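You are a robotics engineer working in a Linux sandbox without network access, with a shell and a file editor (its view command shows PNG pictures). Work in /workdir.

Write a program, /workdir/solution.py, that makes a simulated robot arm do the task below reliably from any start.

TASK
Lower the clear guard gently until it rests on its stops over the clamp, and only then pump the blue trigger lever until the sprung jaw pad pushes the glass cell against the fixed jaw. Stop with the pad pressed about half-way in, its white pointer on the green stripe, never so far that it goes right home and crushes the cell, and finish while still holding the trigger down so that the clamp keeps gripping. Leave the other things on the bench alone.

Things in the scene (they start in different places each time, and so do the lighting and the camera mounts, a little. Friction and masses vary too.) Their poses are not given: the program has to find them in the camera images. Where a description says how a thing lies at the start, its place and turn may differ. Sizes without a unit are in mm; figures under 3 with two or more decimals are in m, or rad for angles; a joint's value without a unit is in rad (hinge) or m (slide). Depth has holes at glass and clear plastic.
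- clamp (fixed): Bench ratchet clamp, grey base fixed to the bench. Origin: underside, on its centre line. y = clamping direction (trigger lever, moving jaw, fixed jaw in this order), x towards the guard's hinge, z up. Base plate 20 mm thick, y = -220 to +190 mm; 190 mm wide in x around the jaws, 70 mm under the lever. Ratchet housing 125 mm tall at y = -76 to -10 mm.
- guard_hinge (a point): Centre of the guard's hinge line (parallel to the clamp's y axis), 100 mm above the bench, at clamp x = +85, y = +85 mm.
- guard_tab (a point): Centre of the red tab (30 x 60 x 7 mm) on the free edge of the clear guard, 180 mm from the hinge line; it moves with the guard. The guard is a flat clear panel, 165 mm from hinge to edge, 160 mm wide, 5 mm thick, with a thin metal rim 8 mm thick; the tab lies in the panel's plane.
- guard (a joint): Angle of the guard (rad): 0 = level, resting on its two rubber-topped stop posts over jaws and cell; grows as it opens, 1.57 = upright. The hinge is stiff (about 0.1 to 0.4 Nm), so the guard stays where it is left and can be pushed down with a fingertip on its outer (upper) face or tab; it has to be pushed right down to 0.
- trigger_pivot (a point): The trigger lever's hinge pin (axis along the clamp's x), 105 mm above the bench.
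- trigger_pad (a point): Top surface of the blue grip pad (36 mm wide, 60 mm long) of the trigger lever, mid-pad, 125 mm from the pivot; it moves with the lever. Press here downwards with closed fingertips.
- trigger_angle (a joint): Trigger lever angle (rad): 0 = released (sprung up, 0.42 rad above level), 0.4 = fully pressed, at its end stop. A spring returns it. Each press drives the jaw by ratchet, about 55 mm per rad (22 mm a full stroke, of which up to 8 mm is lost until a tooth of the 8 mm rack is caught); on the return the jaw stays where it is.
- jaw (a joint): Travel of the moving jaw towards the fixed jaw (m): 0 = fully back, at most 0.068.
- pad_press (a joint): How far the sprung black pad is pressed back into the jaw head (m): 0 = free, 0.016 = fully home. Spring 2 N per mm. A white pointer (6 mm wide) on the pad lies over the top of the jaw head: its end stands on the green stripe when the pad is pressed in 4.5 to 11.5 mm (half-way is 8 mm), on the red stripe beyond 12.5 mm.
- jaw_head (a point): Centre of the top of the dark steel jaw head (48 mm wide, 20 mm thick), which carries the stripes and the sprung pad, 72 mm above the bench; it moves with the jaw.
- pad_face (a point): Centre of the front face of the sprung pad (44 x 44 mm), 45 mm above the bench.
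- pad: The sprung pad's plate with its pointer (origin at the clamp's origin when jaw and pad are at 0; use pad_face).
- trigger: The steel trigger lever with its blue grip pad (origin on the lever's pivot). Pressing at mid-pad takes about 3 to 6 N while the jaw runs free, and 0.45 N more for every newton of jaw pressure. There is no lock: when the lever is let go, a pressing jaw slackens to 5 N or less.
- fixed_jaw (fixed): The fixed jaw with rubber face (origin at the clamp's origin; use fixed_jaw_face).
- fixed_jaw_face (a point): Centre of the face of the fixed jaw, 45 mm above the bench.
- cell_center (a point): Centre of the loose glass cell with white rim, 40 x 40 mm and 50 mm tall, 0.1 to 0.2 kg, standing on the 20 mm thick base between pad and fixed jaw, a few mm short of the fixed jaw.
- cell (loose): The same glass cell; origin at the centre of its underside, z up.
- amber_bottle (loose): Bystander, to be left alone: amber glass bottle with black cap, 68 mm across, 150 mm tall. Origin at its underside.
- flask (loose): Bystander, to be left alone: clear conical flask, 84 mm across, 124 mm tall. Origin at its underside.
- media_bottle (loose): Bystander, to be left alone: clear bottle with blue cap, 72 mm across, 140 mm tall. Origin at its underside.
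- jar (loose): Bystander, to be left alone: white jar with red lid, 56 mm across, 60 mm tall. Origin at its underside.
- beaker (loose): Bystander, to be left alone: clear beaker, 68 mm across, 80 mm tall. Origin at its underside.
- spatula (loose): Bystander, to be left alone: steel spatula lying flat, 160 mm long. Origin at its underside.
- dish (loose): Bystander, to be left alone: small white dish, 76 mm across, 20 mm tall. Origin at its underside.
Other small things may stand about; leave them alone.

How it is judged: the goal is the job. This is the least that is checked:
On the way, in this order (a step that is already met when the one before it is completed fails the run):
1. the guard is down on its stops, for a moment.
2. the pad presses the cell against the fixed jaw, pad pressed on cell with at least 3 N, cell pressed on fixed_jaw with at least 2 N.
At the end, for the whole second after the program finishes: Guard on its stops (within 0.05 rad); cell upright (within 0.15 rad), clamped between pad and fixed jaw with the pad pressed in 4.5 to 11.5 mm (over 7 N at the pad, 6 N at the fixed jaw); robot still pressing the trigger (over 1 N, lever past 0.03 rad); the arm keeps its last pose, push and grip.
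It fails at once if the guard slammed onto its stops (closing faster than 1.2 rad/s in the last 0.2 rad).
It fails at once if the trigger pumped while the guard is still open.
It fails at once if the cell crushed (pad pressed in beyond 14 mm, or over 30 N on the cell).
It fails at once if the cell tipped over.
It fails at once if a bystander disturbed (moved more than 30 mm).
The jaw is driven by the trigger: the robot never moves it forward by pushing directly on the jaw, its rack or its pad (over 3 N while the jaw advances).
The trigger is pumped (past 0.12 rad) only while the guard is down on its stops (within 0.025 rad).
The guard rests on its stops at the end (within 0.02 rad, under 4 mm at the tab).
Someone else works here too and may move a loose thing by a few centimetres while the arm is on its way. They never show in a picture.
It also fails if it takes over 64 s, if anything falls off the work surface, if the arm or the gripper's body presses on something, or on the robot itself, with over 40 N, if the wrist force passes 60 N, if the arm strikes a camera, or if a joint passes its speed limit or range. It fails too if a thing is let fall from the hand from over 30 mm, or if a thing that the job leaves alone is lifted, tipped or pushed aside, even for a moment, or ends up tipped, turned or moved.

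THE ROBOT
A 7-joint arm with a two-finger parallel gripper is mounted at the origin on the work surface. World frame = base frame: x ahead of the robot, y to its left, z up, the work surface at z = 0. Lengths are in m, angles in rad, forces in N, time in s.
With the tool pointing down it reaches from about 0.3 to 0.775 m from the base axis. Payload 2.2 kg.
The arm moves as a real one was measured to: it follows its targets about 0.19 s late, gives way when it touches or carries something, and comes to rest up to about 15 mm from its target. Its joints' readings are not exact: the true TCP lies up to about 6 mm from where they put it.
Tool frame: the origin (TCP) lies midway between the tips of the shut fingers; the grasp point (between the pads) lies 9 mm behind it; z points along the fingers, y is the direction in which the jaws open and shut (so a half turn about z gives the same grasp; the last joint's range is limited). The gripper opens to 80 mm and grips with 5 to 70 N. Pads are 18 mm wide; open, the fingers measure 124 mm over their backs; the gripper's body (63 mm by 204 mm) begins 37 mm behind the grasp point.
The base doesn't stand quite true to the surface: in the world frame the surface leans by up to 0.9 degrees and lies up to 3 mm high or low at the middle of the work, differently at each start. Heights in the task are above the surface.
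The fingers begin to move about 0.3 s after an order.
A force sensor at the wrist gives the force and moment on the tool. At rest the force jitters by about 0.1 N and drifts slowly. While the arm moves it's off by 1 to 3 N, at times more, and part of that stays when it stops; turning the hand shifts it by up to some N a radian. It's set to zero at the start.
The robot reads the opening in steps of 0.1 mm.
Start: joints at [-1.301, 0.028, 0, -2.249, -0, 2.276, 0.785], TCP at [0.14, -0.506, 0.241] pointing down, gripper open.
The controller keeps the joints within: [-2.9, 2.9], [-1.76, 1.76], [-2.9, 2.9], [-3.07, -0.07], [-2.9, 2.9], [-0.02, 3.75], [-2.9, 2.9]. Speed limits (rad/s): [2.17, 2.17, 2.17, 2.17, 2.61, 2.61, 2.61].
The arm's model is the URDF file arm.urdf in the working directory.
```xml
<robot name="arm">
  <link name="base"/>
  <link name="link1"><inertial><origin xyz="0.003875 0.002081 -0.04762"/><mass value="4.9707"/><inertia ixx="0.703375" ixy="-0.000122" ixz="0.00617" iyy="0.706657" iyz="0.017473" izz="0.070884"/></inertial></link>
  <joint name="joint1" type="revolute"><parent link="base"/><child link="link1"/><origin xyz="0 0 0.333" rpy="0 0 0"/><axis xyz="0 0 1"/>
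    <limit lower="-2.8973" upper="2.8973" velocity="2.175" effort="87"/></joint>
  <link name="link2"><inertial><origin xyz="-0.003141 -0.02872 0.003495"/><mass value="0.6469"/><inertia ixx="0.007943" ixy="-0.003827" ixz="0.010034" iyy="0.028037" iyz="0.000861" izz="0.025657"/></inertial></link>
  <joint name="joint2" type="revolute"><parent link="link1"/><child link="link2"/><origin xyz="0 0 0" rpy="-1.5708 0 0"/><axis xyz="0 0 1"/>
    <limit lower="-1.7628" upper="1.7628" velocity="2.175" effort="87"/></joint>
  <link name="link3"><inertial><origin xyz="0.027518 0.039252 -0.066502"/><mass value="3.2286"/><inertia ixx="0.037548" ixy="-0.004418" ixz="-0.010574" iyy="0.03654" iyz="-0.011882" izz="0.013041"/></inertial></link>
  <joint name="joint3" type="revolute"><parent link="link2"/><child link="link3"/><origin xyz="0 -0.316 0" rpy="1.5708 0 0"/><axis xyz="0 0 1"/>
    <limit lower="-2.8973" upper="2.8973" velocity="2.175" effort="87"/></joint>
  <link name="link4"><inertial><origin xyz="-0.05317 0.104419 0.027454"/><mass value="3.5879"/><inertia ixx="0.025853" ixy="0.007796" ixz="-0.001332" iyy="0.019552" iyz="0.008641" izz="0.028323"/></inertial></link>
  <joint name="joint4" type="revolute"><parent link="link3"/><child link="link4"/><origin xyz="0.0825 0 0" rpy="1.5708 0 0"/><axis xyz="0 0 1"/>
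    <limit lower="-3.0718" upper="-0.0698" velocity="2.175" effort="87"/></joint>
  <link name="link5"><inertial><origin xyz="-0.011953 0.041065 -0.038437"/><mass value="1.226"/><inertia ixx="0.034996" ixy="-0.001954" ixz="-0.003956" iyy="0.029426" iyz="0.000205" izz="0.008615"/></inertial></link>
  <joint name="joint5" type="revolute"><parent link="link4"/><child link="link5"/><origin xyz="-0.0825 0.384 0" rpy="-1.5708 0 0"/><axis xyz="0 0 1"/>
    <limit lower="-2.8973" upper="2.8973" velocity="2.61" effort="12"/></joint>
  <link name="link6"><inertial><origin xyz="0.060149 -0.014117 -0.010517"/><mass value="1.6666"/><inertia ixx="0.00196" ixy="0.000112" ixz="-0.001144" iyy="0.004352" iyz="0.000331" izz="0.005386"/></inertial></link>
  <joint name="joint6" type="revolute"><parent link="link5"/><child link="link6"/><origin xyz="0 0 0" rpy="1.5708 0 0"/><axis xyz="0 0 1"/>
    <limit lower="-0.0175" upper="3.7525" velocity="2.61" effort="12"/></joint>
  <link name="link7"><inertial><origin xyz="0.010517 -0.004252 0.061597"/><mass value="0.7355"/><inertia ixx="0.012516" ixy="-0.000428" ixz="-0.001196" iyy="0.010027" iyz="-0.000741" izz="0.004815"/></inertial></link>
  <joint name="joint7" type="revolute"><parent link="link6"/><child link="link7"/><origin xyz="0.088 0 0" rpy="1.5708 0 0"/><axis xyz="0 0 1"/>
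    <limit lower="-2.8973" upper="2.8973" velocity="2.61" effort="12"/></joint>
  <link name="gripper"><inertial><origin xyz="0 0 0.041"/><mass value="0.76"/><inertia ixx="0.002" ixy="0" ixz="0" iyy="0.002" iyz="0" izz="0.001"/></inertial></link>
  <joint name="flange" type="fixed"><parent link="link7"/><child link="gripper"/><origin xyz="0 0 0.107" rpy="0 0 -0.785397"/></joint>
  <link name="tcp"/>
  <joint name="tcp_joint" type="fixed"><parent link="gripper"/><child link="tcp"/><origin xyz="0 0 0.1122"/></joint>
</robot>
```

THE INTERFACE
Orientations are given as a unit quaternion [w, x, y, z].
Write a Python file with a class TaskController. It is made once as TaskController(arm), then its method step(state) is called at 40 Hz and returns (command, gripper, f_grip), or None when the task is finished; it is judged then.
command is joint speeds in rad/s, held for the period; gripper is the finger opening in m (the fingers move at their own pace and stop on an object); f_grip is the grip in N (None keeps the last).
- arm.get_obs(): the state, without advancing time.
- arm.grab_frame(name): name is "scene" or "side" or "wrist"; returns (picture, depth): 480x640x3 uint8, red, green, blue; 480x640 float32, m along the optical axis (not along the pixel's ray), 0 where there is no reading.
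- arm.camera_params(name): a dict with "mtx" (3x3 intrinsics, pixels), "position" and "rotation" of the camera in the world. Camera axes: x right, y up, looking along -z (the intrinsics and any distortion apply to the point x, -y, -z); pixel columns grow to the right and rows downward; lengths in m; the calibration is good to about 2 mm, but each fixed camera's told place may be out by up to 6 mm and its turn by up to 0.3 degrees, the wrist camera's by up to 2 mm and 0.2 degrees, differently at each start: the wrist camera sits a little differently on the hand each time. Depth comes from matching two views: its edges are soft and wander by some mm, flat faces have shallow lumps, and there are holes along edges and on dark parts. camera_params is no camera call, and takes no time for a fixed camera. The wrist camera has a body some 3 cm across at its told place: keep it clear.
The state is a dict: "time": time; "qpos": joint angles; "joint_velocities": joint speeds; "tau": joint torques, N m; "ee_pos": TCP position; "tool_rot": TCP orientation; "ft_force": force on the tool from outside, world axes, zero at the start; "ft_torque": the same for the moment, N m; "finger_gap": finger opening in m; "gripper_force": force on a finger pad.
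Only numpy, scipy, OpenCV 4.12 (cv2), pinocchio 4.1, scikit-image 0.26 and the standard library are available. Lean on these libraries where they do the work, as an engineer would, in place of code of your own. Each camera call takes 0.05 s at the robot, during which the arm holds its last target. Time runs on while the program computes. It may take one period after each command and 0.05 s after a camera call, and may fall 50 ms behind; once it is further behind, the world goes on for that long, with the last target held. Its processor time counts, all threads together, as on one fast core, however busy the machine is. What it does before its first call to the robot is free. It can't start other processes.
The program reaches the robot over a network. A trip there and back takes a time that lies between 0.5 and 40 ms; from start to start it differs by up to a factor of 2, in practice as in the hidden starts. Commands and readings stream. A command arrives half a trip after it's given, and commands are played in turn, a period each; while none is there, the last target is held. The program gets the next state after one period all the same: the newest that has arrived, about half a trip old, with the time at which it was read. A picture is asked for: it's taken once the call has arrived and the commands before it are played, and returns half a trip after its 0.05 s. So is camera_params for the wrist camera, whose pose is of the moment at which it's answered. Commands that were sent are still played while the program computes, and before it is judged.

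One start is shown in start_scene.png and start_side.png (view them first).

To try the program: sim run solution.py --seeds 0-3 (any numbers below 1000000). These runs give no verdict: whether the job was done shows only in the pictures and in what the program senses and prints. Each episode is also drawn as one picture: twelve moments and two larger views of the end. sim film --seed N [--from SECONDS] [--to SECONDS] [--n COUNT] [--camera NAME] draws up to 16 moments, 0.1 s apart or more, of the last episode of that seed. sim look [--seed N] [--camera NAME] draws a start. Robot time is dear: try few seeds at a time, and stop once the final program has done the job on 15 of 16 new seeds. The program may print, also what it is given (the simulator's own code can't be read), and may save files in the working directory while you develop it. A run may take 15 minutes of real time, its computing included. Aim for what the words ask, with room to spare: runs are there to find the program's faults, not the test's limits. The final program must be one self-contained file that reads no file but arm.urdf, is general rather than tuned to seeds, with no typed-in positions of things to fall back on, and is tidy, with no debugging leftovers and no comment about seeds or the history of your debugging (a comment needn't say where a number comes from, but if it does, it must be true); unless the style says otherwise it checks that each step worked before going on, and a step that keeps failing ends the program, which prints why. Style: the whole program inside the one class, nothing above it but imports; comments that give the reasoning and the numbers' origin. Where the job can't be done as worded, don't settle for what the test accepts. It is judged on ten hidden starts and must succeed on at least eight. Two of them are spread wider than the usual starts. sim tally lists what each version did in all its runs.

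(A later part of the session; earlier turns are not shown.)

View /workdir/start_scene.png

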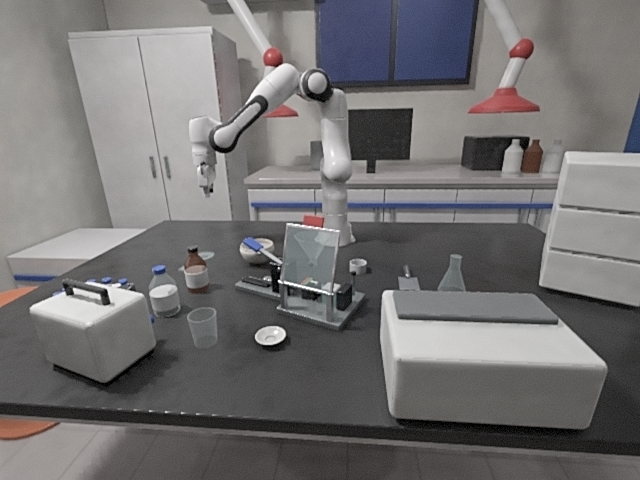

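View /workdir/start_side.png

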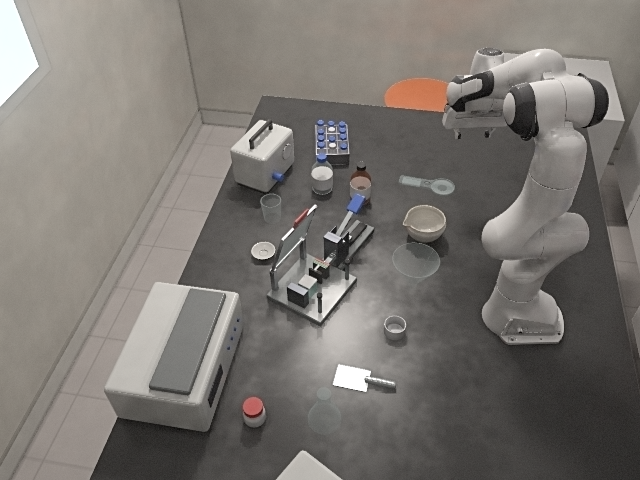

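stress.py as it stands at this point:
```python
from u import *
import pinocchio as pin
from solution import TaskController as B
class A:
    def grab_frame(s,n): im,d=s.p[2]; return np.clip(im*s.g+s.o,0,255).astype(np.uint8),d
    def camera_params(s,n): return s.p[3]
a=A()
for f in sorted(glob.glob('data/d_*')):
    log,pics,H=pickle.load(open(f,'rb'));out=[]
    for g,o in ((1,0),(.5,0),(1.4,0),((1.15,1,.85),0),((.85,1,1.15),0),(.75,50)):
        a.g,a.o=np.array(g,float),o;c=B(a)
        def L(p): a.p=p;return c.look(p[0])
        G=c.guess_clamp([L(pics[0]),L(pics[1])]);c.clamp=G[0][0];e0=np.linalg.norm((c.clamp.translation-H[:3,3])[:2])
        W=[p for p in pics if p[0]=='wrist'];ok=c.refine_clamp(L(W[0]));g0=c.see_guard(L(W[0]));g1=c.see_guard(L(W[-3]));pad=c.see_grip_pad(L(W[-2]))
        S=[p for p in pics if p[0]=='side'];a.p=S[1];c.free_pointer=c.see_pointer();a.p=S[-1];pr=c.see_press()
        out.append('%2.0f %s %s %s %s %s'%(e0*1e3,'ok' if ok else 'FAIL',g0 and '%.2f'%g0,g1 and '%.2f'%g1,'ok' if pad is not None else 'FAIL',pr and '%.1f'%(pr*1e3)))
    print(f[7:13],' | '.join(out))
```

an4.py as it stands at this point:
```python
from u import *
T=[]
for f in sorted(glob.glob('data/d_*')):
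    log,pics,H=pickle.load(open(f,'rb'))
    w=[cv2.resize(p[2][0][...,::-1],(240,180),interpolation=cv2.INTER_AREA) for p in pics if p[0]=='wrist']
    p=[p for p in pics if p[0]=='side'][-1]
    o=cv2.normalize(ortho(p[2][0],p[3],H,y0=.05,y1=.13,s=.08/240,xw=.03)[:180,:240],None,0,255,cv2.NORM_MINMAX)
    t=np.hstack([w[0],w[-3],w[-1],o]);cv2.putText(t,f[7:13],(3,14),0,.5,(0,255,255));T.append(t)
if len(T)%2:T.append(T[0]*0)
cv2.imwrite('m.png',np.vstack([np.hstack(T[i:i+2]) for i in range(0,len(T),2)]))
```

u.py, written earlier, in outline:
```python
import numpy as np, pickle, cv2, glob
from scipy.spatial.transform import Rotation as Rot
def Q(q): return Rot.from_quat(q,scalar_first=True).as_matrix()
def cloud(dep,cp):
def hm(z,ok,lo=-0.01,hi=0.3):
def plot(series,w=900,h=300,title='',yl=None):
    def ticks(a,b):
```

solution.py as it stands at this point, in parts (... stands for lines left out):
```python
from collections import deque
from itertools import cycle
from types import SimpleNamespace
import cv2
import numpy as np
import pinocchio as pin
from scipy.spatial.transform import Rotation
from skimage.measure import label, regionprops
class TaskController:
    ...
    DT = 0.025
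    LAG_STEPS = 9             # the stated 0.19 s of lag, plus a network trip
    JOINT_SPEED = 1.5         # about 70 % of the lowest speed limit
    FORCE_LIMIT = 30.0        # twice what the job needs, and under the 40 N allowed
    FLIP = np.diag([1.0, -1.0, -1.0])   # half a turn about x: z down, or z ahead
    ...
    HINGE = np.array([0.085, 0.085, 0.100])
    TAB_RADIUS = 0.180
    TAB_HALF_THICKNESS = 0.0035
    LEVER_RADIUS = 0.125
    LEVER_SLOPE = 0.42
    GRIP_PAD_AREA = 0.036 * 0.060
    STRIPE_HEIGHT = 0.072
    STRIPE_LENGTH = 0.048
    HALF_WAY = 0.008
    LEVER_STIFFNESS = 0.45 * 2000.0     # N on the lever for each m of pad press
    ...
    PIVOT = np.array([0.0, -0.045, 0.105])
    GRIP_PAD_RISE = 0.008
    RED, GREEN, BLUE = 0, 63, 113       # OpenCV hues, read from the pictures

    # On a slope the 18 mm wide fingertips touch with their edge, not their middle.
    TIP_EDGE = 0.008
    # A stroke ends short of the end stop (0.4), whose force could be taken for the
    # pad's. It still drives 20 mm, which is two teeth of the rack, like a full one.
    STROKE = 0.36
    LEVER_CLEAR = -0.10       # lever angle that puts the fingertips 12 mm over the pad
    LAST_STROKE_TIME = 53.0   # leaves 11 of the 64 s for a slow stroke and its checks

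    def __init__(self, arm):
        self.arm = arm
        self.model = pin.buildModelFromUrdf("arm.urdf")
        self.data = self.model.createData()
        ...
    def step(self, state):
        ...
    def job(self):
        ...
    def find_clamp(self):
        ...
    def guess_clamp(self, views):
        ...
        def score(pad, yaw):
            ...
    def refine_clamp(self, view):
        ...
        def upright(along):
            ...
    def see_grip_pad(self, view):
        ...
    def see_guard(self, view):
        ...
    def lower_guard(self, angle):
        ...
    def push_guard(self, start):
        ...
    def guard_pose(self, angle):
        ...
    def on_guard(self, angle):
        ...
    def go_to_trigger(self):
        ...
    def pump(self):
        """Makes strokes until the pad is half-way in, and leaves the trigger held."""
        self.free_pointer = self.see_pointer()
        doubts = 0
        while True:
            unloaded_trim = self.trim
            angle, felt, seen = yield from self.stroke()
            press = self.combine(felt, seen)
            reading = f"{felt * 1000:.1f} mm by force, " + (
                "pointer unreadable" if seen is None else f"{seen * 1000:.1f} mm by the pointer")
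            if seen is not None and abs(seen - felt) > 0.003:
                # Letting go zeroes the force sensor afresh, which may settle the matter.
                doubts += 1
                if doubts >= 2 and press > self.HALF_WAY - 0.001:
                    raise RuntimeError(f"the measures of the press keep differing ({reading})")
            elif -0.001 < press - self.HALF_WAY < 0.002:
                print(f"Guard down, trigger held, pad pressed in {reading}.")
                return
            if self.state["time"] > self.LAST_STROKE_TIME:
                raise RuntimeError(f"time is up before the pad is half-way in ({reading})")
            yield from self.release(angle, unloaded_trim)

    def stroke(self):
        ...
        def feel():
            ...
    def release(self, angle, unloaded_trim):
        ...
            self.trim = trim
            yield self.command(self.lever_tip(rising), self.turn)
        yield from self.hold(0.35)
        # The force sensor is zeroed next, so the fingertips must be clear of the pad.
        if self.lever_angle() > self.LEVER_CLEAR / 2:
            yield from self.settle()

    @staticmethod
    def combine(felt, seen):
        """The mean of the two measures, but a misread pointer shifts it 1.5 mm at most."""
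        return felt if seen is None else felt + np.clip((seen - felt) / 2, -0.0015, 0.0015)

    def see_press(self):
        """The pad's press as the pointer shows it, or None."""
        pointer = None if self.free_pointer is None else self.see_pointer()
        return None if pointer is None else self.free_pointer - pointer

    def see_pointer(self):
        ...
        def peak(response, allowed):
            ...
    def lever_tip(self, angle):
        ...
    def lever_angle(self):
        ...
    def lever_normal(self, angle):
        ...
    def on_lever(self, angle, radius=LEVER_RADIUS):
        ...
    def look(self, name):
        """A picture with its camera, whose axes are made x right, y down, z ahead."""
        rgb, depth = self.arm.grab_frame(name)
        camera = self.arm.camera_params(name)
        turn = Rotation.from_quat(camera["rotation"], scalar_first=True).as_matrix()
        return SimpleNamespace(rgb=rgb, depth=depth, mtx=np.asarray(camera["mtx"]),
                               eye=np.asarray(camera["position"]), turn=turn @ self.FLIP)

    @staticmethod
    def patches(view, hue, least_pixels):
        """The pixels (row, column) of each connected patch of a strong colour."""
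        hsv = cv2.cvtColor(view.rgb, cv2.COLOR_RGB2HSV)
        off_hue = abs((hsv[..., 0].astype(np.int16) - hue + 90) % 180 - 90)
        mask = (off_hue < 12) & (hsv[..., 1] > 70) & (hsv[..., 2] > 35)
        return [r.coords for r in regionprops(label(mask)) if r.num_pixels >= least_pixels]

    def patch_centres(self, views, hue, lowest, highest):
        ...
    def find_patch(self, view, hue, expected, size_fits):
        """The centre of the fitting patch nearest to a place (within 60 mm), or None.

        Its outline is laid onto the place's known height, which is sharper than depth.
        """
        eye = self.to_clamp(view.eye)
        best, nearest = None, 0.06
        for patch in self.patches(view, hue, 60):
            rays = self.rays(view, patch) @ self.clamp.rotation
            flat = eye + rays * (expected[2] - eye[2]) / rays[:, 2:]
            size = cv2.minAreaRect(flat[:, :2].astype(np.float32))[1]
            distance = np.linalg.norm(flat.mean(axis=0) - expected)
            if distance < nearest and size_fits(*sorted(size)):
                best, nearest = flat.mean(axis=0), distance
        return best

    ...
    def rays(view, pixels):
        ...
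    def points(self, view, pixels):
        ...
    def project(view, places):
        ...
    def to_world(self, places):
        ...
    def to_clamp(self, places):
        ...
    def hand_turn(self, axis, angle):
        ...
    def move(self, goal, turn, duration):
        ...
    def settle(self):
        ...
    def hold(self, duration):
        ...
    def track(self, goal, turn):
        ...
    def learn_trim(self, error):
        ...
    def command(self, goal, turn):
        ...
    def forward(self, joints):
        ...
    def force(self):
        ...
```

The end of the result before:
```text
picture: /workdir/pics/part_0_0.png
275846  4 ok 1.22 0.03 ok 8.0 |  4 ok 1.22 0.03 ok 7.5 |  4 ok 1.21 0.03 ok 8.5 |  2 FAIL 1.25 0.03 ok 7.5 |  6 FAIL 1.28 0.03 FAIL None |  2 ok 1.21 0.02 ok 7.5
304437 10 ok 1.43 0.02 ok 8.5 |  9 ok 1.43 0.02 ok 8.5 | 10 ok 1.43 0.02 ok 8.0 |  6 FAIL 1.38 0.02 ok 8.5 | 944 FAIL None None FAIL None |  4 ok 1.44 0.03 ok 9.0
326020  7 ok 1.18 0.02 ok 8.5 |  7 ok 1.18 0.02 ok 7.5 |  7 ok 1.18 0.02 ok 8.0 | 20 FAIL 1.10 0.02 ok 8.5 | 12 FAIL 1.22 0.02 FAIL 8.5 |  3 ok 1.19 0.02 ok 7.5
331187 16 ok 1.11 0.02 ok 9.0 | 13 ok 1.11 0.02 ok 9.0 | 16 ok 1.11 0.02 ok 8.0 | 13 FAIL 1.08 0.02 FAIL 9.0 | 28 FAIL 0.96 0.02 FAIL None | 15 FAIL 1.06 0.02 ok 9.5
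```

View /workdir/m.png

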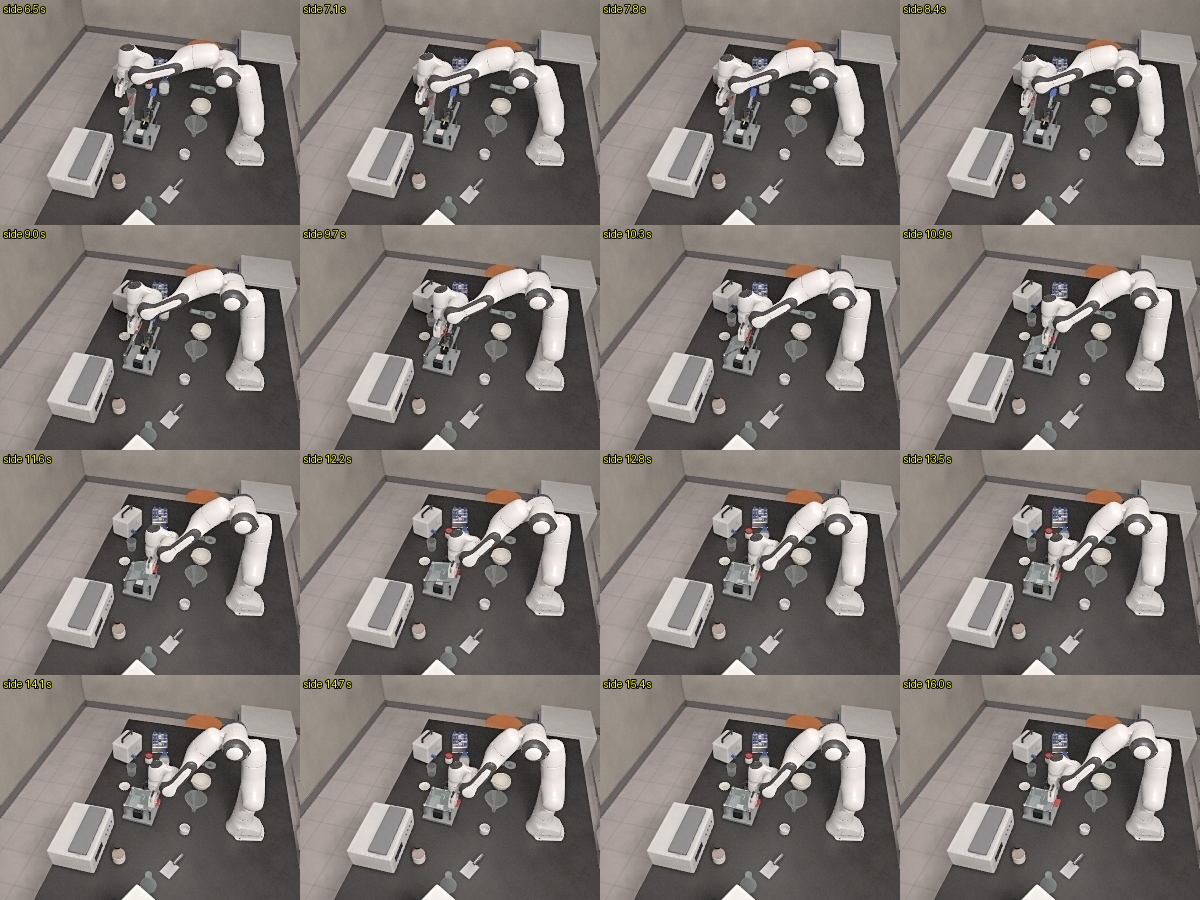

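```bash
cd /workdir; python3 - <<'E'
s=open('solution.py').read()
def rep(a,b):
    global s
    assert s.count(a)==1,a
    s=s.replace(a,b)
rep("""        camera = self.arm.camera_params(name)
""","""        camera = self.arm.camera_params(name)
        # The lower half of each view is mostly grey bench, which shows the light's tint.
        sample = rgb[240::8, ::8].reshape(-1, 3) + 1.0
        rgb = cv2.transform(rgb, np.diag(np.median(sample[:, 1:2] / sample, axis=0)))
""")
rep("def patches(view, hue, least_pixels):","def patches(view, hue, least_pixels, saturation=70):")
rep("(hsv[..., 1] > 70)","(hsv[..., 1] > saturation)")
a=s.index("        best, nearest = None, 0.06"); b=s.index("        return best\n")+len("        return best\n")
s=s[:a]+"""        # Glare pales a colour and a colour tints its neighbours: no one threshold suits all.
        for saturation in (70, 110, 45):
            best, nearest = None, 0.06
            for patch in self.patches(view, hue, 60, saturation):
                rays = self.rays(view, patch) @ self.clamp.rotation
                flat = eye + rays * (expected[2] - eye[2]) / rays[:, 2:]
                size = cv2.minAreaRect(flat[:, :2].astype(np.float32))[1]
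                distance = np.linalg.norm(flat.mean(axis=0) - expected)
                if distance < nearest and size_fits(*sorted(size)):
                    best, nearest = flat.mean(axis=0), distance
            if best is not None:
                return best
        return None
"""+s[b:]
open('solution.py','w').write(s)
E
python3 stress.py; awk 'length>98' solution.py
```

```text
275846  4 ok 1.22 0.03 ok 8.0 |  4 ok 1.22 0.03 ok 7.5 |  4 ok 1.21 0.03 ok 8.5 |  4 ok 1.22 0.03 ok 8.0 |  4 ok 1.22 0.03 ok 8.0 |  2 ok 1.21 0.02 ok 7.5
304437 25 ok 1.42 0.02 ok 8.5 | 11 ok 1.42 0.02 ok 8.0 | 25 ok 1.43 0.02 ok 8.0 | 25 ok 1.42 0.02 ok 9.0 | 25 ok 1.42 0.02 ok 8.5 |  5 ok 1.44 0.03 ok 8.5
326020  7 ok 1.18 0.02 ok 8.0 |  7 ok 1.18 0.02 ok 8.5 |  7 ok 1.18 0.02 ok 8.5 |  7 ok 1.18 0.02 ok 8.0 |  7 ok 1.18 0.02 ok 8.0 |  3 ok 1.18 0.02 ok 8.0
331187 16 ok 1.11 0.02 ok 9.5 | 13 ok 1.11 0.02 ok 9.0 | 17 ok 1.11 0.02 ok 8.0 | 16 ok 1.11 0.02 ok 0.0 | 16 ok 1.11 0.02 ok 9.0 | 15 ok 1.11 0.02 ok 9.0
```

```bash
cd /workdir; python3 - <<'E'
s=open('solution.py').read()
def rep(a,b):
    global s
    assert s.count(a)==1,a
    s=s.replace(a,b)
rep("None, 0.06","None, 0.08");rep("(within 60 mm)","(within 80 mm)")
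rep("if seen is not None and abs(seen - felt) > 0.003:","if seen is not None and abs(seen - felt) > self.AGREEMENT:")
a=s.index("    @staticmethod\n    def combine"); b=s.index("    def see_press")
s=s[:a]+'''    def combine(self, felt, seen):
        """The mean of the two measures if they agree; else the force, which cannot crush."""
        agree = seen is not None and abs(seen - felt) <= self.AGREEMENT
        return (felt + seen) / 2 if agree else felt

'''+s[b:]
rep("else the force, which cannot crush.","else the force, which glare cannot fool.")
rep("""    LEVER_CLEAR = -0.10 ""","""    AGREEMENT = 0.003         # the mean of measures this close is 1.5 mm from either
    LEVER_CLEAR = -0.10 """)
open('solution.py','w').write(s)
E
rm data/d_*; cat solution.py devtail.py > dev.py; sim run dev.py --seeds 100-103 | grep -v drawn;  python3 an4.py
```

View /workdir/m.png

```bash
cd /workdir; sed -n '1,95p;185,365p' solution.py
```

```text
seed 100: ran (44.73 s, 0.12 s of it while the program computed)
  peaks (forces smoothed over 0.04 s; joint_speed as a share of its limit): {'wrist_N': 13.12, 'joint_speed': 0.49}
  printed:
    t 4.3 clamp [0.596 0.041 0.003] yaw -0.08 guard 1.356
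    seated True [-0.0866  0.0854  0.1043]
    t 16.7 clamp [0.596 0.041 0.003] yaw -0.08 guard 0.026
    t 25.2 stroke a 0.379 felt 0.0 seen 0.0 free 5.74 F [-1.   2.   5.4]
    t 30.7 stroke a 0.385 felt 0.0 seen 0.5 free 5.74 F [-1.1  1.6  5.3]
    t 36.5 stroke a 0.382 felt 6.2 seen 6.5 free 5.74 F [-2.3  1.9 11.2]
    t 42.0 stroke a 0.278 felt 8.3 seen 8.5 free 5.74 F [-2.4  3.5 12.7]
    Guard down, trigger held, pad pressed in 8.3 mm by force, 8.5 mm by the pointer.
    1 s later: seen 0.0085 F [-2.2  3.9 12.6] tcp [-0.0013 -0.1585  0.1304]
    key 320591
seed 101: ran (43.72 s, 0.08 s of it while the program computed)
  peaks (forces smoothed over 0.04 s; joint_speed as a share of its limit): {'wrist_N': 12.98, 'joint_speed': 0.48}
  printed:
    t 4.3 clamp [0.611 0.111 0.001] yaw 0.20 guard 1.288
    seated True [-0.0869  0.0854  0.1051]
    t 16.4 clamp [0.611 0.111 0.001] yaw 0.20 guard 0.029
    t 24.9 stroke a 0.374 felt 0.0 seen 0.5 free 5.74 F [-0.4  2.3  5.3]
    t 30.3 stroke a 0.375 felt 0.0 seen 1.0 free 5.74 F [-0.5  1.6  5.5]
    t 35.7 stroke a 0.374 felt 0.0 seen 1.0 free 5.74 F [-0.5  1.5  5.6]
    t 41.1 stroke a 0.269 felt 7.8 seen 8.5 free 5.74 F [-2.1  3.6 12.4]
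    Guard down, trigger held, pad pressed in 7.8 mm by force, 8.5 mm by the pointer.
    1 s later: seen 0.0085 F [-3.2  3.3 12.4] tcp [-0.0014 -0.1583  0.1316]
    key 299246
seed 102: ran (45.19 s, 0.12 s of it while the program computed)
  peaks (forces smoothed over 0.04 s; joint_speed as a share of its limit): {'wrist_N': 13.64, 'joint_speed': 0.49}
  printed:
    t 4.3 clamp [ 0.495  0.035 -0.   ] yaw 0.35 guard 1.41
    seated True [-0.0862  0.0851  0.1064]
    t 16.7 clamp [ 0.495  0.035 -0.   ] yaw 0.35 guard 0.025
    t 25.1 stroke a 0.368 felt 0.1 seen -0.5 free 5.57 F [-0.5  2.9  5.5]
    t 30.5 stroke a 0.367 felt 0.0 seen 0.0 free 5.57 F [-0.9  2.2  5.3]
    t 36.4 stroke a 0.369 felt 7.1 seen 5.5 free 5.57 F [-2.1  3.7 11.7]
    t 42.5 stroke a 0.263 felt 8.8 seen 7.5 free 5.57 F [-2.1  4.9 12.9]
    Guard down, trigger held, pad pressed in 8.8 mm by force, 7.5 mm by the pointer.
    1 s later: seen 0.006999999999999999 F [-3.8  4.1 12.8] tcp [-0.0014 -0.156   0.1319]
    key 313793
seed 103: ran (39.96 s, 0.17 s of it while the program computed)
  peaks (forces smoothed over 0.04 s; joint_speed as a share of its limit): {'wrist_N': 13.72, 'joint_speed': 0.52}
  printed:
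    t 4.3 clamp [0.441 0.057 0.001] yaw 0.29 guard 1.278
    seated True [-0.0865  0.0855  0.1029]
    t 16.5 clamp [0.441 0.057 0.001] yaw 0.29 guard 0.019
    t 25.1 stroke a 0.389 felt 0.3 seen 0.5 free 5.55 F [0.3 2.3 5.7]
    t 31.0 stroke a 0.390 felt 6.3 seen 5.5 free 5.55 F [-2.   3.5 11.1]
    t 37.2 stroke a 0.292 felt 8.9 seen 8.0 free 5.55 F [-2.7  4.9 13. ]
    Guard down, trigger held, pad pressed in 8.9 mm by force, 8.0 mm by the pointer.
    1 s later: seen 0.00799999999999998 F [-4.2  4.1 12.9] tcp [-0.0016 -0.157   0.1285]
    key 283269
4 run
```

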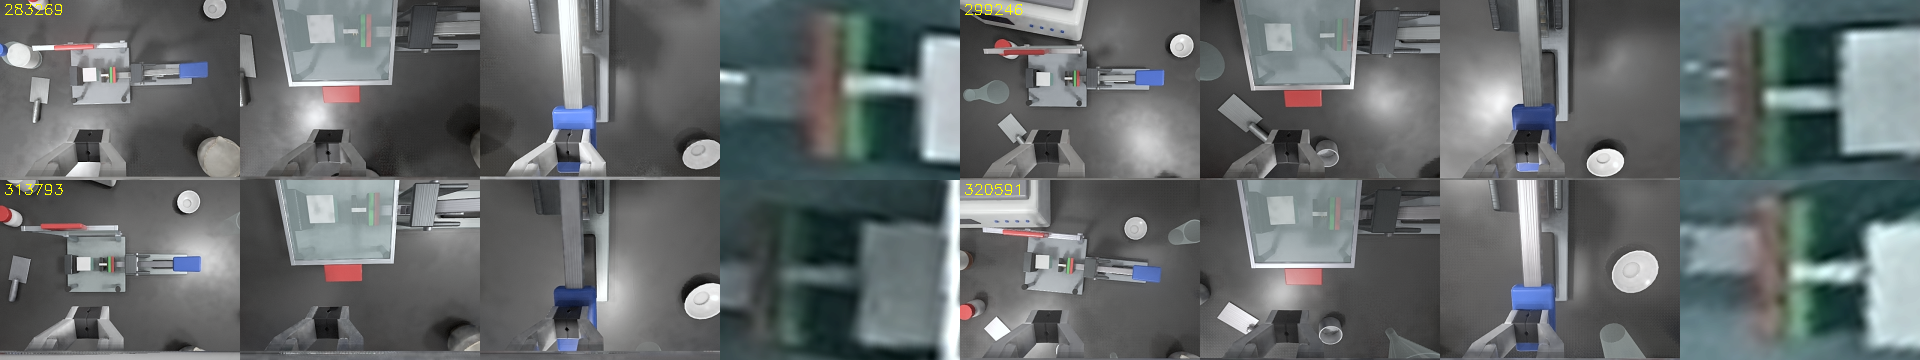

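```text
from collections import deque
from itertools import cycle
from types import SimpleNamespace

import cv2
import numpy as np
import pinocchio as pin
from scipy.spatial.transform import Rotation
from skimage.measure import label, regionprops


class TaskController:
    """Lowers the clamp's guard, then pumps its trigger until the pad is half-way in.

    The fixed cameras find the clamp roughly, the wrist camera finely. Both pushes are
    made with shut fingertips. The pad's press is measured twice over: from the force
    on the lever, and from the white pointer as the side camera sees it.

    The job is a generator that yields joint speeds once a period; a step that cannot
    be done raises RuntimeError. Units are m, rad, N and s. Places are in the clamp's
    frame unless they are said to be in the world's.
    """

    # The arm.
    DT = 0.025
    LAG_STEPS = 9             # the stated 0.19 s of lag, plus a network trip
    JOINT_SPEED = 1.5         # about 70 % of the lowest speed limit
    FORCE_LIMIT = 30.0        # twice what the job needs, and under the 40 N allowed
    FLIP = np.diag([1.0, -1.0, -1.0])   # half a turn about x: z down, or z ahead

    # The clamp, as the task describes it.
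    HINGE = np.array([0.085, 0.085, 0.100])
    TAB_RADIUS = 0.180
    TAB_HALF_THICKNESS = 0.0035
    LEVER_RADIUS = 0.125
    LEVER_SLOPE = 0.42
    GRIP_PAD_AREA = 0.036 * 0.060
    STRIPE_HEIGHT = 0.072
    STRIPE_LENGTH = 0.048
    HALF_WAY = 0.008
    LEVER_STIFFNESS = 0.45 * 2000.0     # N on the lever for each m of pad press

    # Sizes the task does not give, measured in wrist pictures: the pivot's y, and
    # how far the grip pad's top lies above the lever's axis.
    PIVOT = np.array([0.0, -0.045, 0.105])
    GRIP_PAD_RISE = 0.008

    RED, GREEN, BLUE = 0, 63, 113       # OpenCV hues, read from the pictures

    # On a slope the 18 mm wide fingertips touch with their edge, not their middle.
    TIP_EDGE = 0.008
    # A stroke ends short of the end stop (0.4), whose force could be taken for the
    # pad's. It still drives 20 mm, which is two teeth of the rack, like a full one.
    STROKE = 0.36
    AGREEMENT = 0.003         # the mean of measures this close is 1.5 mm from either
    LEVER_CLEAR = -0.10       # lever angle that puts the fingertips 12 mm over the pad
    LAST_STROKE_TIME = 53.0   # leaves 11 of the 64 s for a slow stroke and its checks

    def __init__(self, arm):
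        self.arm = arm
        self.model = pin.buildModelFromUrdf("arm.urdf")
        self.data = self.model.createData()
        self.tcp = self.model.getFrameId("tcp")
        self.state = None
        self.forces = deque(maxlen=4)
        self.clamp = pin.SE3.Identity()       # the clamp's pose in the world
        self.joints = None                    # joint target: the sum of the commands
        self.goal = self.turn = None          # wanted TCP pose in the world
        self.past_goals = deque(maxlen=self.LAG_STEPS)
        self.trim = np.zeros(3)               # lead that makes up for friction and load
        self.free_force = None                # lever force while the jaw runs free
        self.free_pointer = None              # pointer reading while the pad is free
        self.program = self.job()

    def step(self, state):
        self.state = state
        self.forces.append(state["ft_force"])
        try:
            if np.linalg.norm(self.force()) > self.FORCE_LIMIT:
                raise RuntimeError("the hand met something that does not give way")
            speeds = next(self.program, None)
        except RuntimeError as reason:
            print(f"Stopped at {state['time']:.1f} s: {reason}.")
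            return None
        return None if speeds is None else (speeds, 0.0, 40.0)

    def job(self):
        self.joints = np.array(self.state["qpos"])
        self.goal, self.turn = self.forward(self.joints)
        guard_angle = yield from self.find_clamp()
        yield from self.lower_guard(guard_angle)
        yield from self.go_to_trigger()
        yield from self.pump()

    # ------------------------------------------------------------ finding the clamp
        self.clamp = pin.SE3(turn, pad - turn @ self.on_lever(0.0))
        return True

    def see_grip_pad(self, view):
        """The middle of the released trigger's blue pad, or None."""
        return self.find_patch(
            view, self.BLUE, self.on_lever(0.0),
            lambda width, length: 0.75 < width * length / self.GRIP_PAD_AREA < 1.5)

    def see_guard(self, view):
        """The guard's angle from the red points on the tab's arc, or None."""
        red = [self.points(view, patch) for patch in self.patches(view, self.RED, 100)]
        if not red:
            return None
        x, y, z = (self.to_clamp(np.vstack(red)) - self.HINGE).T
        on_arc = (abs(np.hypot(x, z) - self.TAB_RADIUS) < 0.03) & (abs(y) < 0.045) & (z > -0.02)
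        return np.median(np.arctan2(z, -x)[on_arc]) if on_arc.sum() > 100 else None

    # ------------------------------------------------------------------- the guard

    def lower_guard(self, angle):
        """Pushes the guard down until it is both felt and seen to be on its stops."""
        for _ in range(3):
            start = angle + 0.17    # 30 mm clear of the tab
            behind, turn = self.guard_pose(start)
            yield from self.move(behind + [0, 0, 0.07], turn, 1.7)
            yield from self.move(behind, turn, 1.0)
            yield from self.settle()
            seated = yield from self.push_guard(start)

            yield from self.move(self.goal + [0, 0, 0.12], self.turn, 1.4)
            yield from self.hold(0.5)
            angle = self.see_guard(self.look("wrist"))
            if angle is None:
                raise RuntimeError("the guard's tab is not to be seen after the push")
            # The camera sees the tab's upper face; 0.035 rad is the arm's 6 mm of error.
            angle -= self.TAB_HALF_THICKNESS / self.TAB_RADIUS
            if seated and angle < 0.035:
                return
        raise RuntimeError("the guard does not come down onto its stops")

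    def push_guard(self, start):
        """Follows the tab's arc down; True if it meets a firm stop near the level."""
        # A quarter of the 1.2 rad/s that is a slam, and slower yet for the last 20 mm.
        for angle in np.arange(start, 0.11, -0.3 * self.DT):
            yield self.track(*self.guard_pose(angle))
        yield from self.settle()
        zero = self.force()
        for angle in np.arange(0.11, -0.12, -0.07 * self.DT):
            yield self.track(*self.guard_pose(angle))
            # The hinge alone resists with 2.2 N at most (0.4 Nm at the tab).
            if (self.force() - zero)[2] > 5.0:
                yield from self.hold(0.3)
                level, _ = self.guard_pose(0.0)
                return abs(self.state["ee_pos"][2] - level[2]) < 0.012
        return False

    def guard_pose(self, angle):
        """The TCP's pose in the world when it touches the tab's outer face."""
        face = self.TAB_HALF_THICKNESS * np.array([np.sin(angle), 0.0, np.cos(angle)])
        place = self.to_world(self.on_guard(angle) + face + [self.TIP_EDGE, 0.0, 0.0])
        # Pointing down the arm reaches 0.775 only, so far out the fingers point outwards.
        # At 0.4 rad the gripper's body still clears the top of an upright tab by 15 mm.
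        lean = np.interp(np.hypot(*place[:2]), [0.65, 0.80], [0.0, 0.4])
        return place, self.hand_turn("y", -lean)

    def on_guard(self, angle):
        return self.HINGE + self.TAB_RADIUS * np.array([-np.cos(angle), 0.0, np.sin(angle)])

    # ----------------------------------------------------------------- the trigger

    def go_to_trigger(self):
        """Brings the fingertips over the grip pad, the hand's long side across the lever.

        The arm's error changes with its posture, so the pad is located again from close.
        """
        turn = self.hand_turn("z", np.pi / 2)
        for hover in ([0.0, -0.02, 0.06], [-0.02, -0.04, 0.09], [0.02, -0.03, 0.12]):
            yield from self.move(self.to_world(self.on_lever(0.0) + hover), turn, 2.4)
            yield from self.hold(0.6)
            pad = self.see_grip_pad(self.look("wrist"))
            if pad is not None:
                break
        else:
            raise RuntimeError("the trigger's pad is not where it was seen before")
        self.clamp = pin.SE3(self.clamp.rotation, self.to_world(pad - self.on_lever(0.0)))
        yield from self.move(self.lever_tip(self.LEVER_CLEAR), turn, 1.2)
        yield from self.settle()

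    def pump(self):
        """Makes strokes until the pad is half-way in, and leaves the trigger held."""
        self.free_pointer = self.see_pointer()
        doubts = 0
        while True:
            unloaded_trim = self.trim
            angle, felt, seen = yield from self.stroke()
            press = self.combine(felt, seen)
            reading = f"{felt * 1000:.1f} mm by force, " + (
                "pointer unreadable" if seen is None else f"{seen * 1000:.1f} mm by the pointer")
            if seen is not None and abs(seen - felt) > self.AGREEMENT:
                # Letting go zeroes the force sensor afresh, which may settle the matter.
                doubts += 1
                if doubts >= 2 and press > self.HALF_WAY - 0.001:
                    raise RuntimeError(f"the measures of the press keep differing ({reading})")
            elif -0.001 < press - self.HALF_WAY < 0.002:
                print(f"Guard down, trigger held, pad pressed in {reading}.")
                return
            if self.state["time"] > self.LAST_STROKE_TIME:
                raise RuntimeError(f"time is up before the pad is half-way in ({reading})")
            yield from self.release(angle, unloaded_trim)

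    def stroke(self):
        """Presses until the pad is half-way in or the stroke is used up.

        Returns the lever angle aimed at, and the pad's press as felt and as seen.
        """
        yield from self.hold(0.2)
        zero = self.force()
        angle = touch = self.LEVER_CLEAR
        running = []        # lever forces just after the ratchet must have caught
        correction = 0.0    # what the pointer adds to the felt press

        def feel():
            normal = self.clamp.rotation @ self.lever_normal(self.lever_angle() - touch)
            force = self.force() - zero
            push = force @ normal
            # Until it is measured, the free force is the top of the stated 3 to 6 N.
            press = max(push - (self.free_force or 6.0), 0.0) / self.LEVER_STIFFNESS
            return press, push, normal, force - push * normal

        while True:
            felt, push, normal, sideways = feel()
            # Travel counts from first touch (half the least lever force), which takes
            # the error of the cameras and joints out of it.
            if push < 1.5:
                touch = self.lever_angle()
                if touch > 0.15:
                    raise RuntimeError("the fingertips missed the trigger or slid off it")
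            travel = self.lever_angle() - touch
            # A tooth is caught within 8 mm, or 0.145 rad. More than 7 N after that is
            # no free running: the pad has met the cell already.
            if self.free_force is None and travel > 0.18:
                running.append(push)
                if travel > 0.26:
                    self.free_force = min(np.median(running), 7.0)

            # 20 mm/s at the fingertips keeps the force sensor quiet; 7 mm/s near the goal.
            rate = 0.16 if felt < 0.004 else 0.055
            # The lagging arm goes on after its target stops: when slow, by 0.5 mm of press.
            used_up = travel + rate * self.LAG_STEPS * self.DT > self.STROKE
            if used_up or felt + correction > self.HALF_WAY - 0.0005:
                yield from self.hold(0.5)
                felt, seen = feel()[0], self.see_press()
                correction = self.combine(felt, seen) - felt
                if used_up or felt + correction > self.HALF_WAY - 0.0007:
                    return angle, felt, seen

            # The fingertips stick to the pad, so sideways they mostly yield to the
            # force; insisting on the path would only wind up a load.
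            error = self.past_goals[0] - self.state["ee_pos"]
            along = (error @ normal) * normal
            self.learn_trim(along + 0.3 * (error - along) + 0.0008 * sideways)
            angle += rate * self.DT
            yield self.command(self.lever_tip(angle), self.turn)

    def release(self, angle, unloaded_trim):
        """Lets the lever rise under the fingertips, then leaves it."""
        # The trim is ramped, since it would hunt if learnt through this quick reversal.
        # It ends 5 mm high, about as much as friction holds a rising arm back.
        steps = round(1.3 / self.DT)
        angles = np.linspace(angle, self.LEVER_CLEAR, steps)
        trims = np.linspace(self.trim, np.r_[unloaded_trim[:2], 0.005], steps)
        for rising, trim in zip(angles, trims):
            self.trim = trim
            yield self.command(self.lever_tip(rising), self.turn)
        yield from self.hold(0.35)
        # The force sensor is zeroed next, so the fingertips must be clear of the pad.
        if self.lever_angle() > self.LEVER_CLEAR / 2:
            yield from self.settle()

    def combine(self, felt, seen):
```

```bash
cd /workdir; sim run solution.py --seeds 2000-2003; sim run solution.py --seeds 2004-2007
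```

```text
seed 2000: ran (38.36 s, 0.07 s of it while the program computed)
  peaks (forces smoothed over 0.04 s; joint_speed as a share of its limit): {'wrist_N': 13.46, 'joint_speed': 0.52}
  printed:
    Guard down, trigger held, pad pressed in 8.8 mm by force, 8.0 mm by the pointer.
seed 2001: ran (37.68 s, 0.07 s of it while the program computed)
  peaks (forces smoothed over 0.04 s; joint_speed as a share of its limit): {'wrist_N': 11.74, 'joint_speed': 0.47}
  printed:
    Guard down, trigger held, pad pressed in 6.6 mm by force, 8.0 mm by the pointer.
seed 2002: ran (42.95 s, 0.07 s of it while the program computed)
  peaks (forces smoothed over 0.04 s; joint_speed as a share of its limit): {'wrist_N': 13.14, 'joint_speed': 0.48}
  printed:
    Guard down, trigger held, pad pressed in 8.0 mm by force, 8.0 mm by the pointer.
seed 2003: ran (42.0 s, 0.07 s of it while the program computed)
  peaks (forces smoothed over 0.04 s; joint_speed as a share of its limit): {'wrist_N': 13.08, 'joint_speed': 0.46}
  printed:
    Guard down, trigger held, pad pressed in 8.3 mm by force, 8.0 mm by the pointer.
seed 2000 drawn, picture: /workdir/pics/film_26_2000.png
seed 2001 drawn, picture: /workdir/pics/film_26_2001.png
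seed 2002 drawn, picture: /workdir/pics/film_26_2002.png
seed 2003 drawn, picture: /workdir/pics/film_26_2003.png
4 run
seed 2004: ran (43.5 s, 0.07 s of it while the program computed)
  peaks (forces smoothed over 0.04 s; joint_speed as a share of its limit): {'wrist_N': 13.8, 'joint_speed': 0.49}
  printed:
    Guard down, trigger held, pad pressed in 9.4 mm by force, 7.5 mm by the pointer.
seed 2005: ran (37.89 s, 0.07 s of it while the program computed)
  peaks (forces smoothed over 0.04 s; joint_speed as a share of its limit): {'wrist_N': 14.14, 'joint_speed': 0.46}
  printed:
    Guard down, trigger held, pad pressed in 8.0 mm by force, 8.0 mm by the pointer.
seed 2006: ran (37.36 s, 0.07 s of it while the program computed)
  peaks (forces smoothed over 0.04 s; joint_speed as a share of its limit): {'wrist_N': 12.95, 'joint_speed': 0.5}
  printed:
    Guard down, trigger held, pad pressed in 8.0 mm by force, 9.0 mm by the pointer.
seed 2007: ran (37.83 s, 0.07 s of it while the program computed)
  peaks (forces smoothed over 0.04 s; joint_speed as a share of its limit): {'wrist_N': 13.36, 'joint_speed': 0.48}
  printed:
    Guard down, trigger held, pad pressed in 8.1 mm by force, 7.5 mm by the pointer.
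seed 2004 drawn, picture: /workdir/pics/film_30_2004.png
seed 2005 drawn, picture: /workdir/pics/film_30_2005.png
seed 2006 drawn, picture: /workdir/pics/film_30_2006.png
seed 2007 drawn, picture: /workdir/pics/film_30_2007.png
4 run
```

```bash
cd /workdir; sim run solution.py --seeds 2008-2011 | grep -v drawn; sim run solution.py --seeds 2012-2015 | grep -v drawn
python3 -c "
from u import *
F=sorted(glob.glob('pics/film_*_20??.png'),key=lambda f:f[-8:]);T=[]
for f in F:
    t=cv2.resize(cv2.imread(f)[765:1125,720:1100],(475,450),interpolation=cv2.INTER_CUBIC);cv2.putText(t,f[-8:-4],(3,16),0,.6,(0,255,255));T.append(t)
cv2.imwrite('m.png',np.vstack([np.hstack(T[i:i+4]) for i in range(0,16,4)]))"
```

View /workdir/m.png

```text
seed 2008: ran (37.18 s, 0.07 s of it while the program computed)
  peaks (forces smoothed over 0.04 s; joint_speed as a share of its limit): {'wrist_N': 12.75, 'joint_speed': 0.49}
  printed:
    Guard down, trigger held, pad pressed in 7.7 mm by force, 9.0 mm by the pointer.
seed 2009: ran (37.55 s, 0.07 s of it while the program computed)
  peaks (forces smoothed over 0.04 s; joint_speed as a share of its limit): {'wrist_N': 13.62, 'joint_speed': 0.53}
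  printed:
    Guard down, trigger held, pad pressed in 8.1 mm by force, 9.5 mm by the pointer.
seed 2010: ran (36.26 s, 0.07 s of it while the program computed)
  peaks (forces smoothed over 0.04 s; joint_speed as a share of its limit): {'wrist_N': 12.81, 'joint_speed': 0.49}
  printed:
    Guard down, trigger held, pad pressed in 7.9 mm by force, 8.0 mm by the pointer.
seed 2011: ran (43.26 s, 0.07 s of it while the program computed)
  peaks (forces smoothed over 0.04 s; joint_speed as a share of its limit): {'wrist_N': 13.34, 'joint_speed': 0.49}
  printed:
    Guard down, trigger held, pad pressed in 8.0 mm by force, 8.0 mm by the pointer.
4 run
seed 2012: ran (43.17 s, 0.07 s of it while the program computed)
  peaks (forces smoothed over 0.04 s; joint_speed as a share of its limit): {'wrist_N': 13.24, 'joint_speed': 0.54}
  printed:
    Guard down, trigger held, pad pressed in 8.0 mm by force, 10.0 mm by the pointer.
seed 2013: ran (43.53 s, 0.08 s of it while the program computed)
  peaks (forces smoothed over 0.04 s; joint_speed as a share of its limit): {'wrist_N': 13.64, 'joint_speed': 0.49}
  printed:
    Guard down, trigger held, pad pressed in 8.5 mm by force, 7.0 mm by the pointer.
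seed 2014: ran (41.88 s, 0.07 s of it while the program computed)
  peaks (forces smoothed over 0.04 s; joint_speed as a share of its limit): {'wrist_N': 13.11, 'joint_speed': 0.52}
  printed:
    Guard down, trigger held, pad pressed in 8.3 mm by force, 8.5 mm by the pointer.
seed 2015: ran (44.03 s, 0.07 s of it while the program computed)
  peaks (forces smoothed over 0.04 s; joint_speed as a share of its limit): {'wrist_N': 13.75, 'joint_speed': 0.47}
  printed:
    Guard down, trigger held, pad pressed in 8.8 mm by force, 6.5 mm by the pointer.
4 run
```

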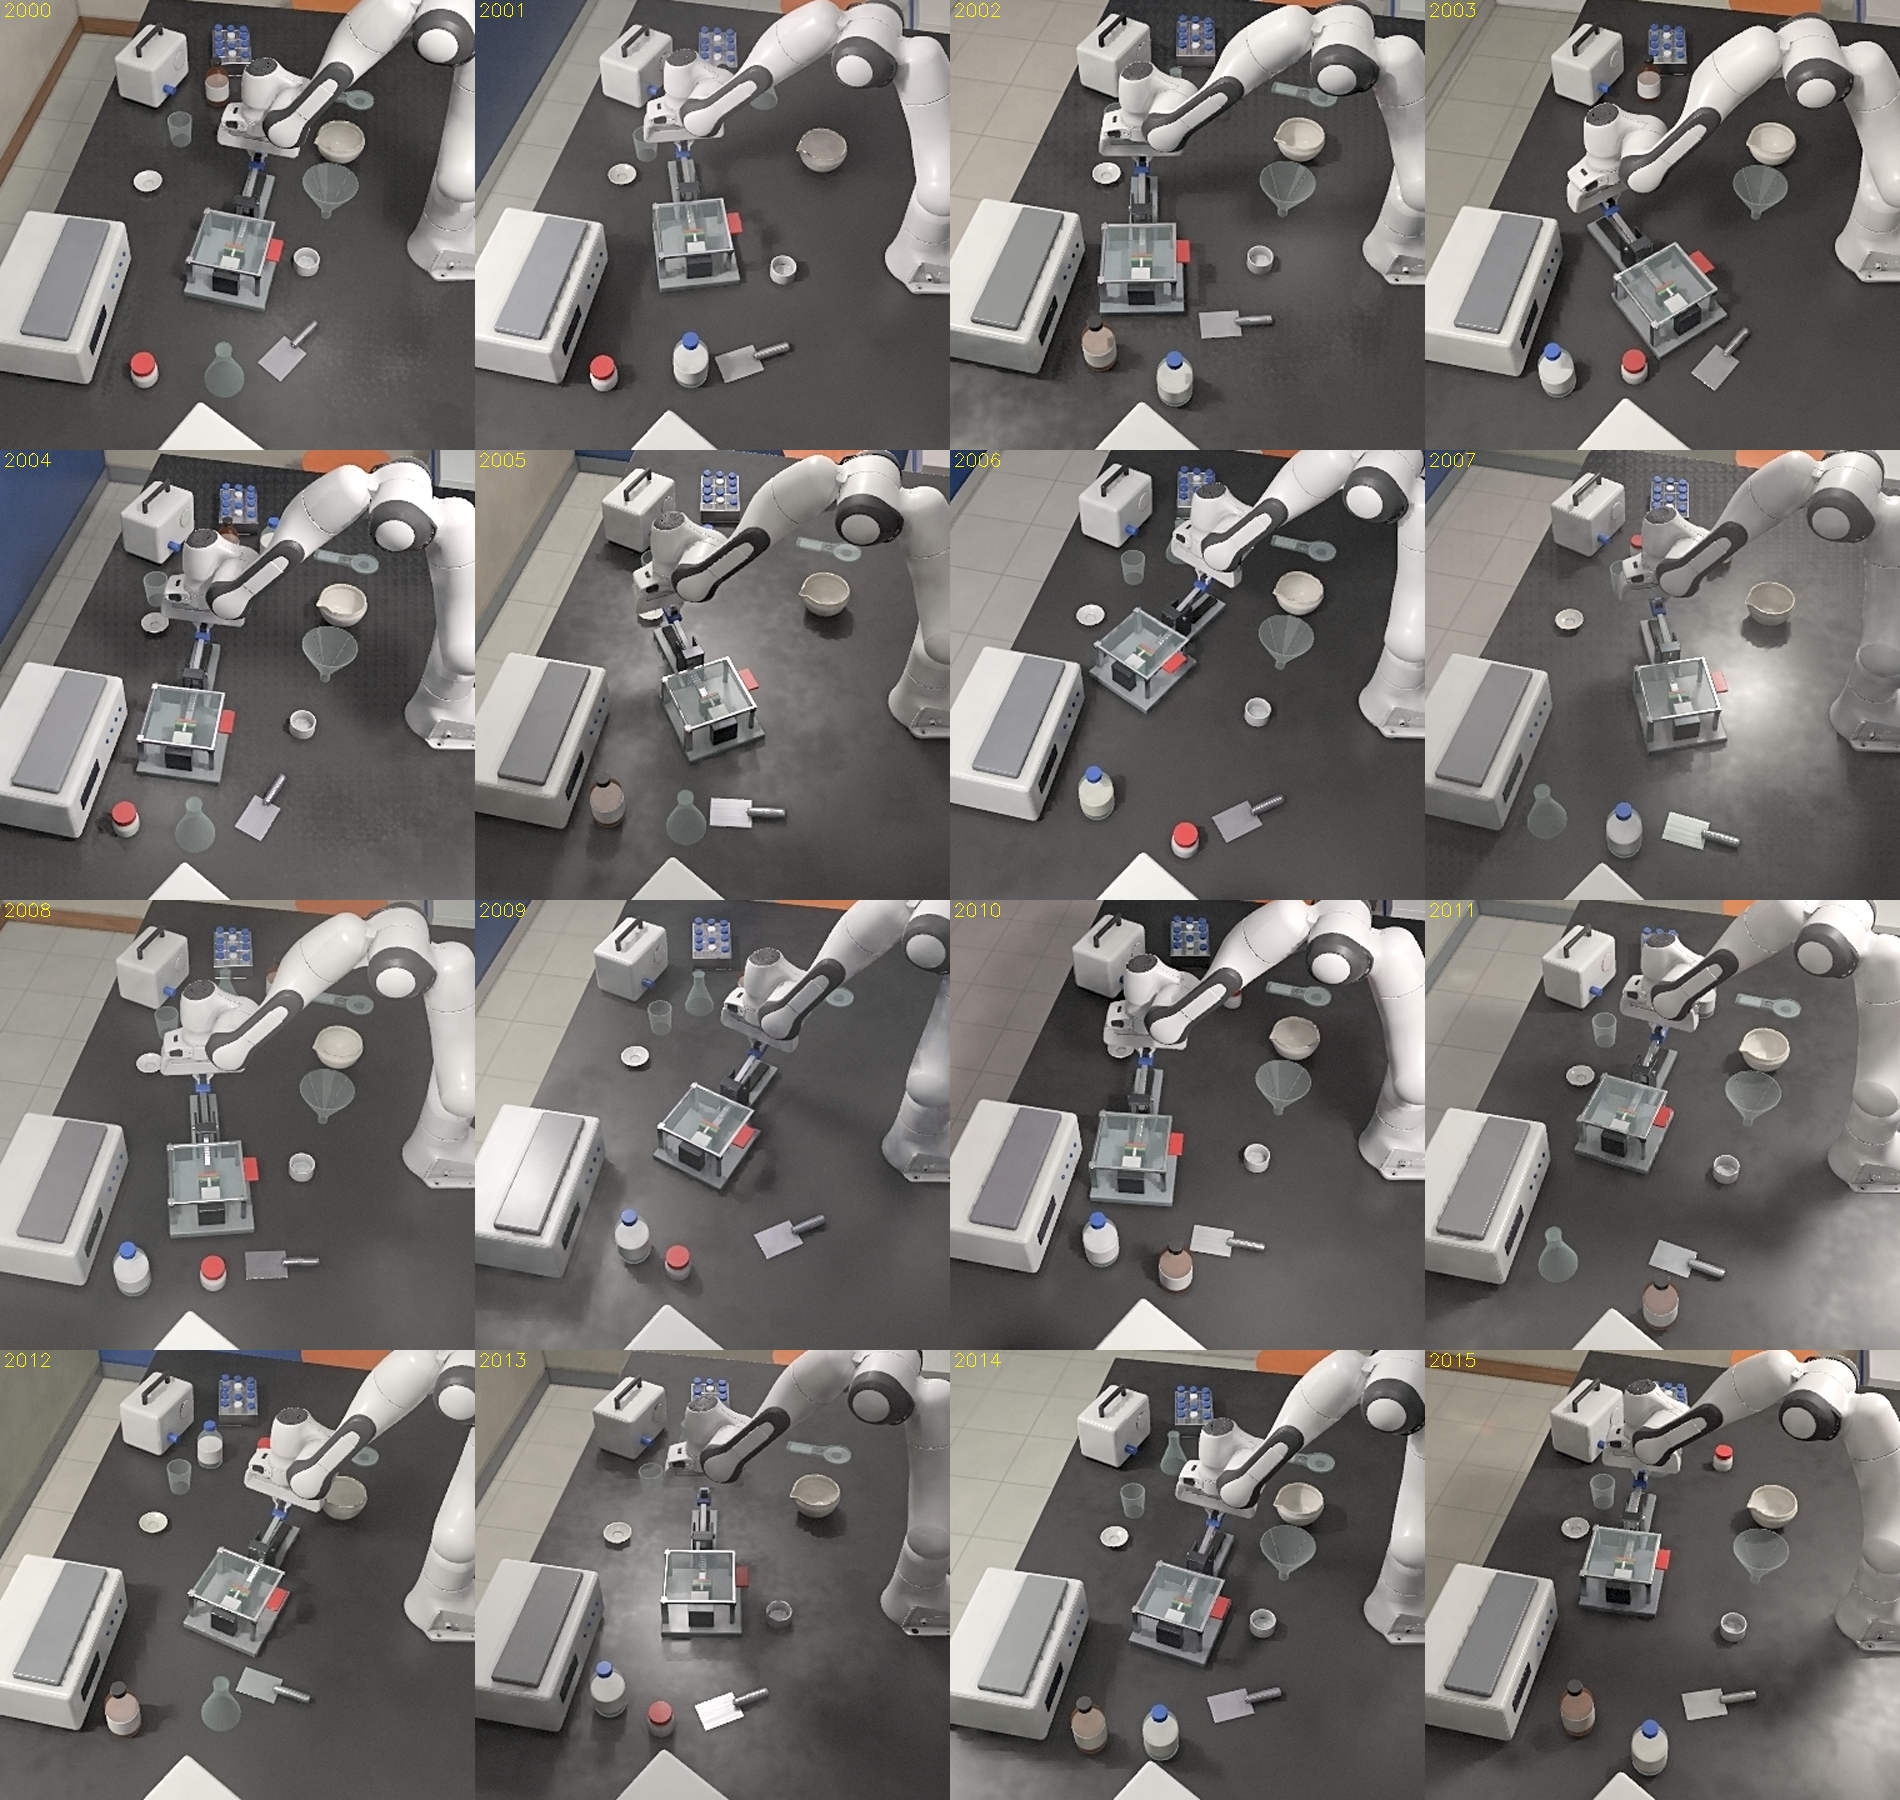

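```bash
cd /workdir; sim tally; mkdir -p dev; mv an*.py dev.py devtail.py draft.py explore.py geo.py grab.py kin.py salv.py stress.py u.py dev/; rm -rf data f.txt m.png __pycache__; grep -n -i -E "seed|pickle|open\(|print" solution.py; ls
```

```text
version 1, grab.py: 4 runs, on seeds 0-3; peak wrist force 0 N, highest fall 0 mm, largest shift of a thing to be left alone 0 mm
version 2, explore.py: 2 runs, on seeds 1-2; peak wrist force 1 N, highest fall 0 mm, largest shift of a thing to be left alone 0 mm
version 3, draft.py: 2 runs, on seeds 0-1; peak wrist force 20 N, highest fall 0 mm, largest shift of a thing to be left alone 0 mm
version 4, draft.py: 3 runs, on seeds 1-3; peak wrist force 15 N, highest fall 0 mm, largest shift of a thing to be left alone 0 mm
version 5, dev.py: 3 runs, on seeds 4-6; peak wrist force 13 N, highest fall 0 mm, largest shift of a thing to be left alone 0 mm
version 6, dev.py: 4 runs, on seeds 0,7-9; peak wrist force 13 N, highest fall 0 mm, largest shift of a thing to be left alone 0 mm
version 7, dev.py: 4 runs, on seeds 100-103; peak wrist force 14 N, highest fall 0 mm, largest shift of a thing to be left alone 0 mm
version 8, solution.py as it stands: 16 runs, on seeds 2000-2015; peak wrist force 14 N, highest fall 0 mm, largest shift of a thing to be left alone 0 mm
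83:            print(f"Stopped at {state['time']:.1f} s: {reason}.")
290:                print(f"Guard down, trigger held, pad pressed in {reading}.")
arm.urdf
dev
pics
solution.py
start_scene.png
start_side.png
```

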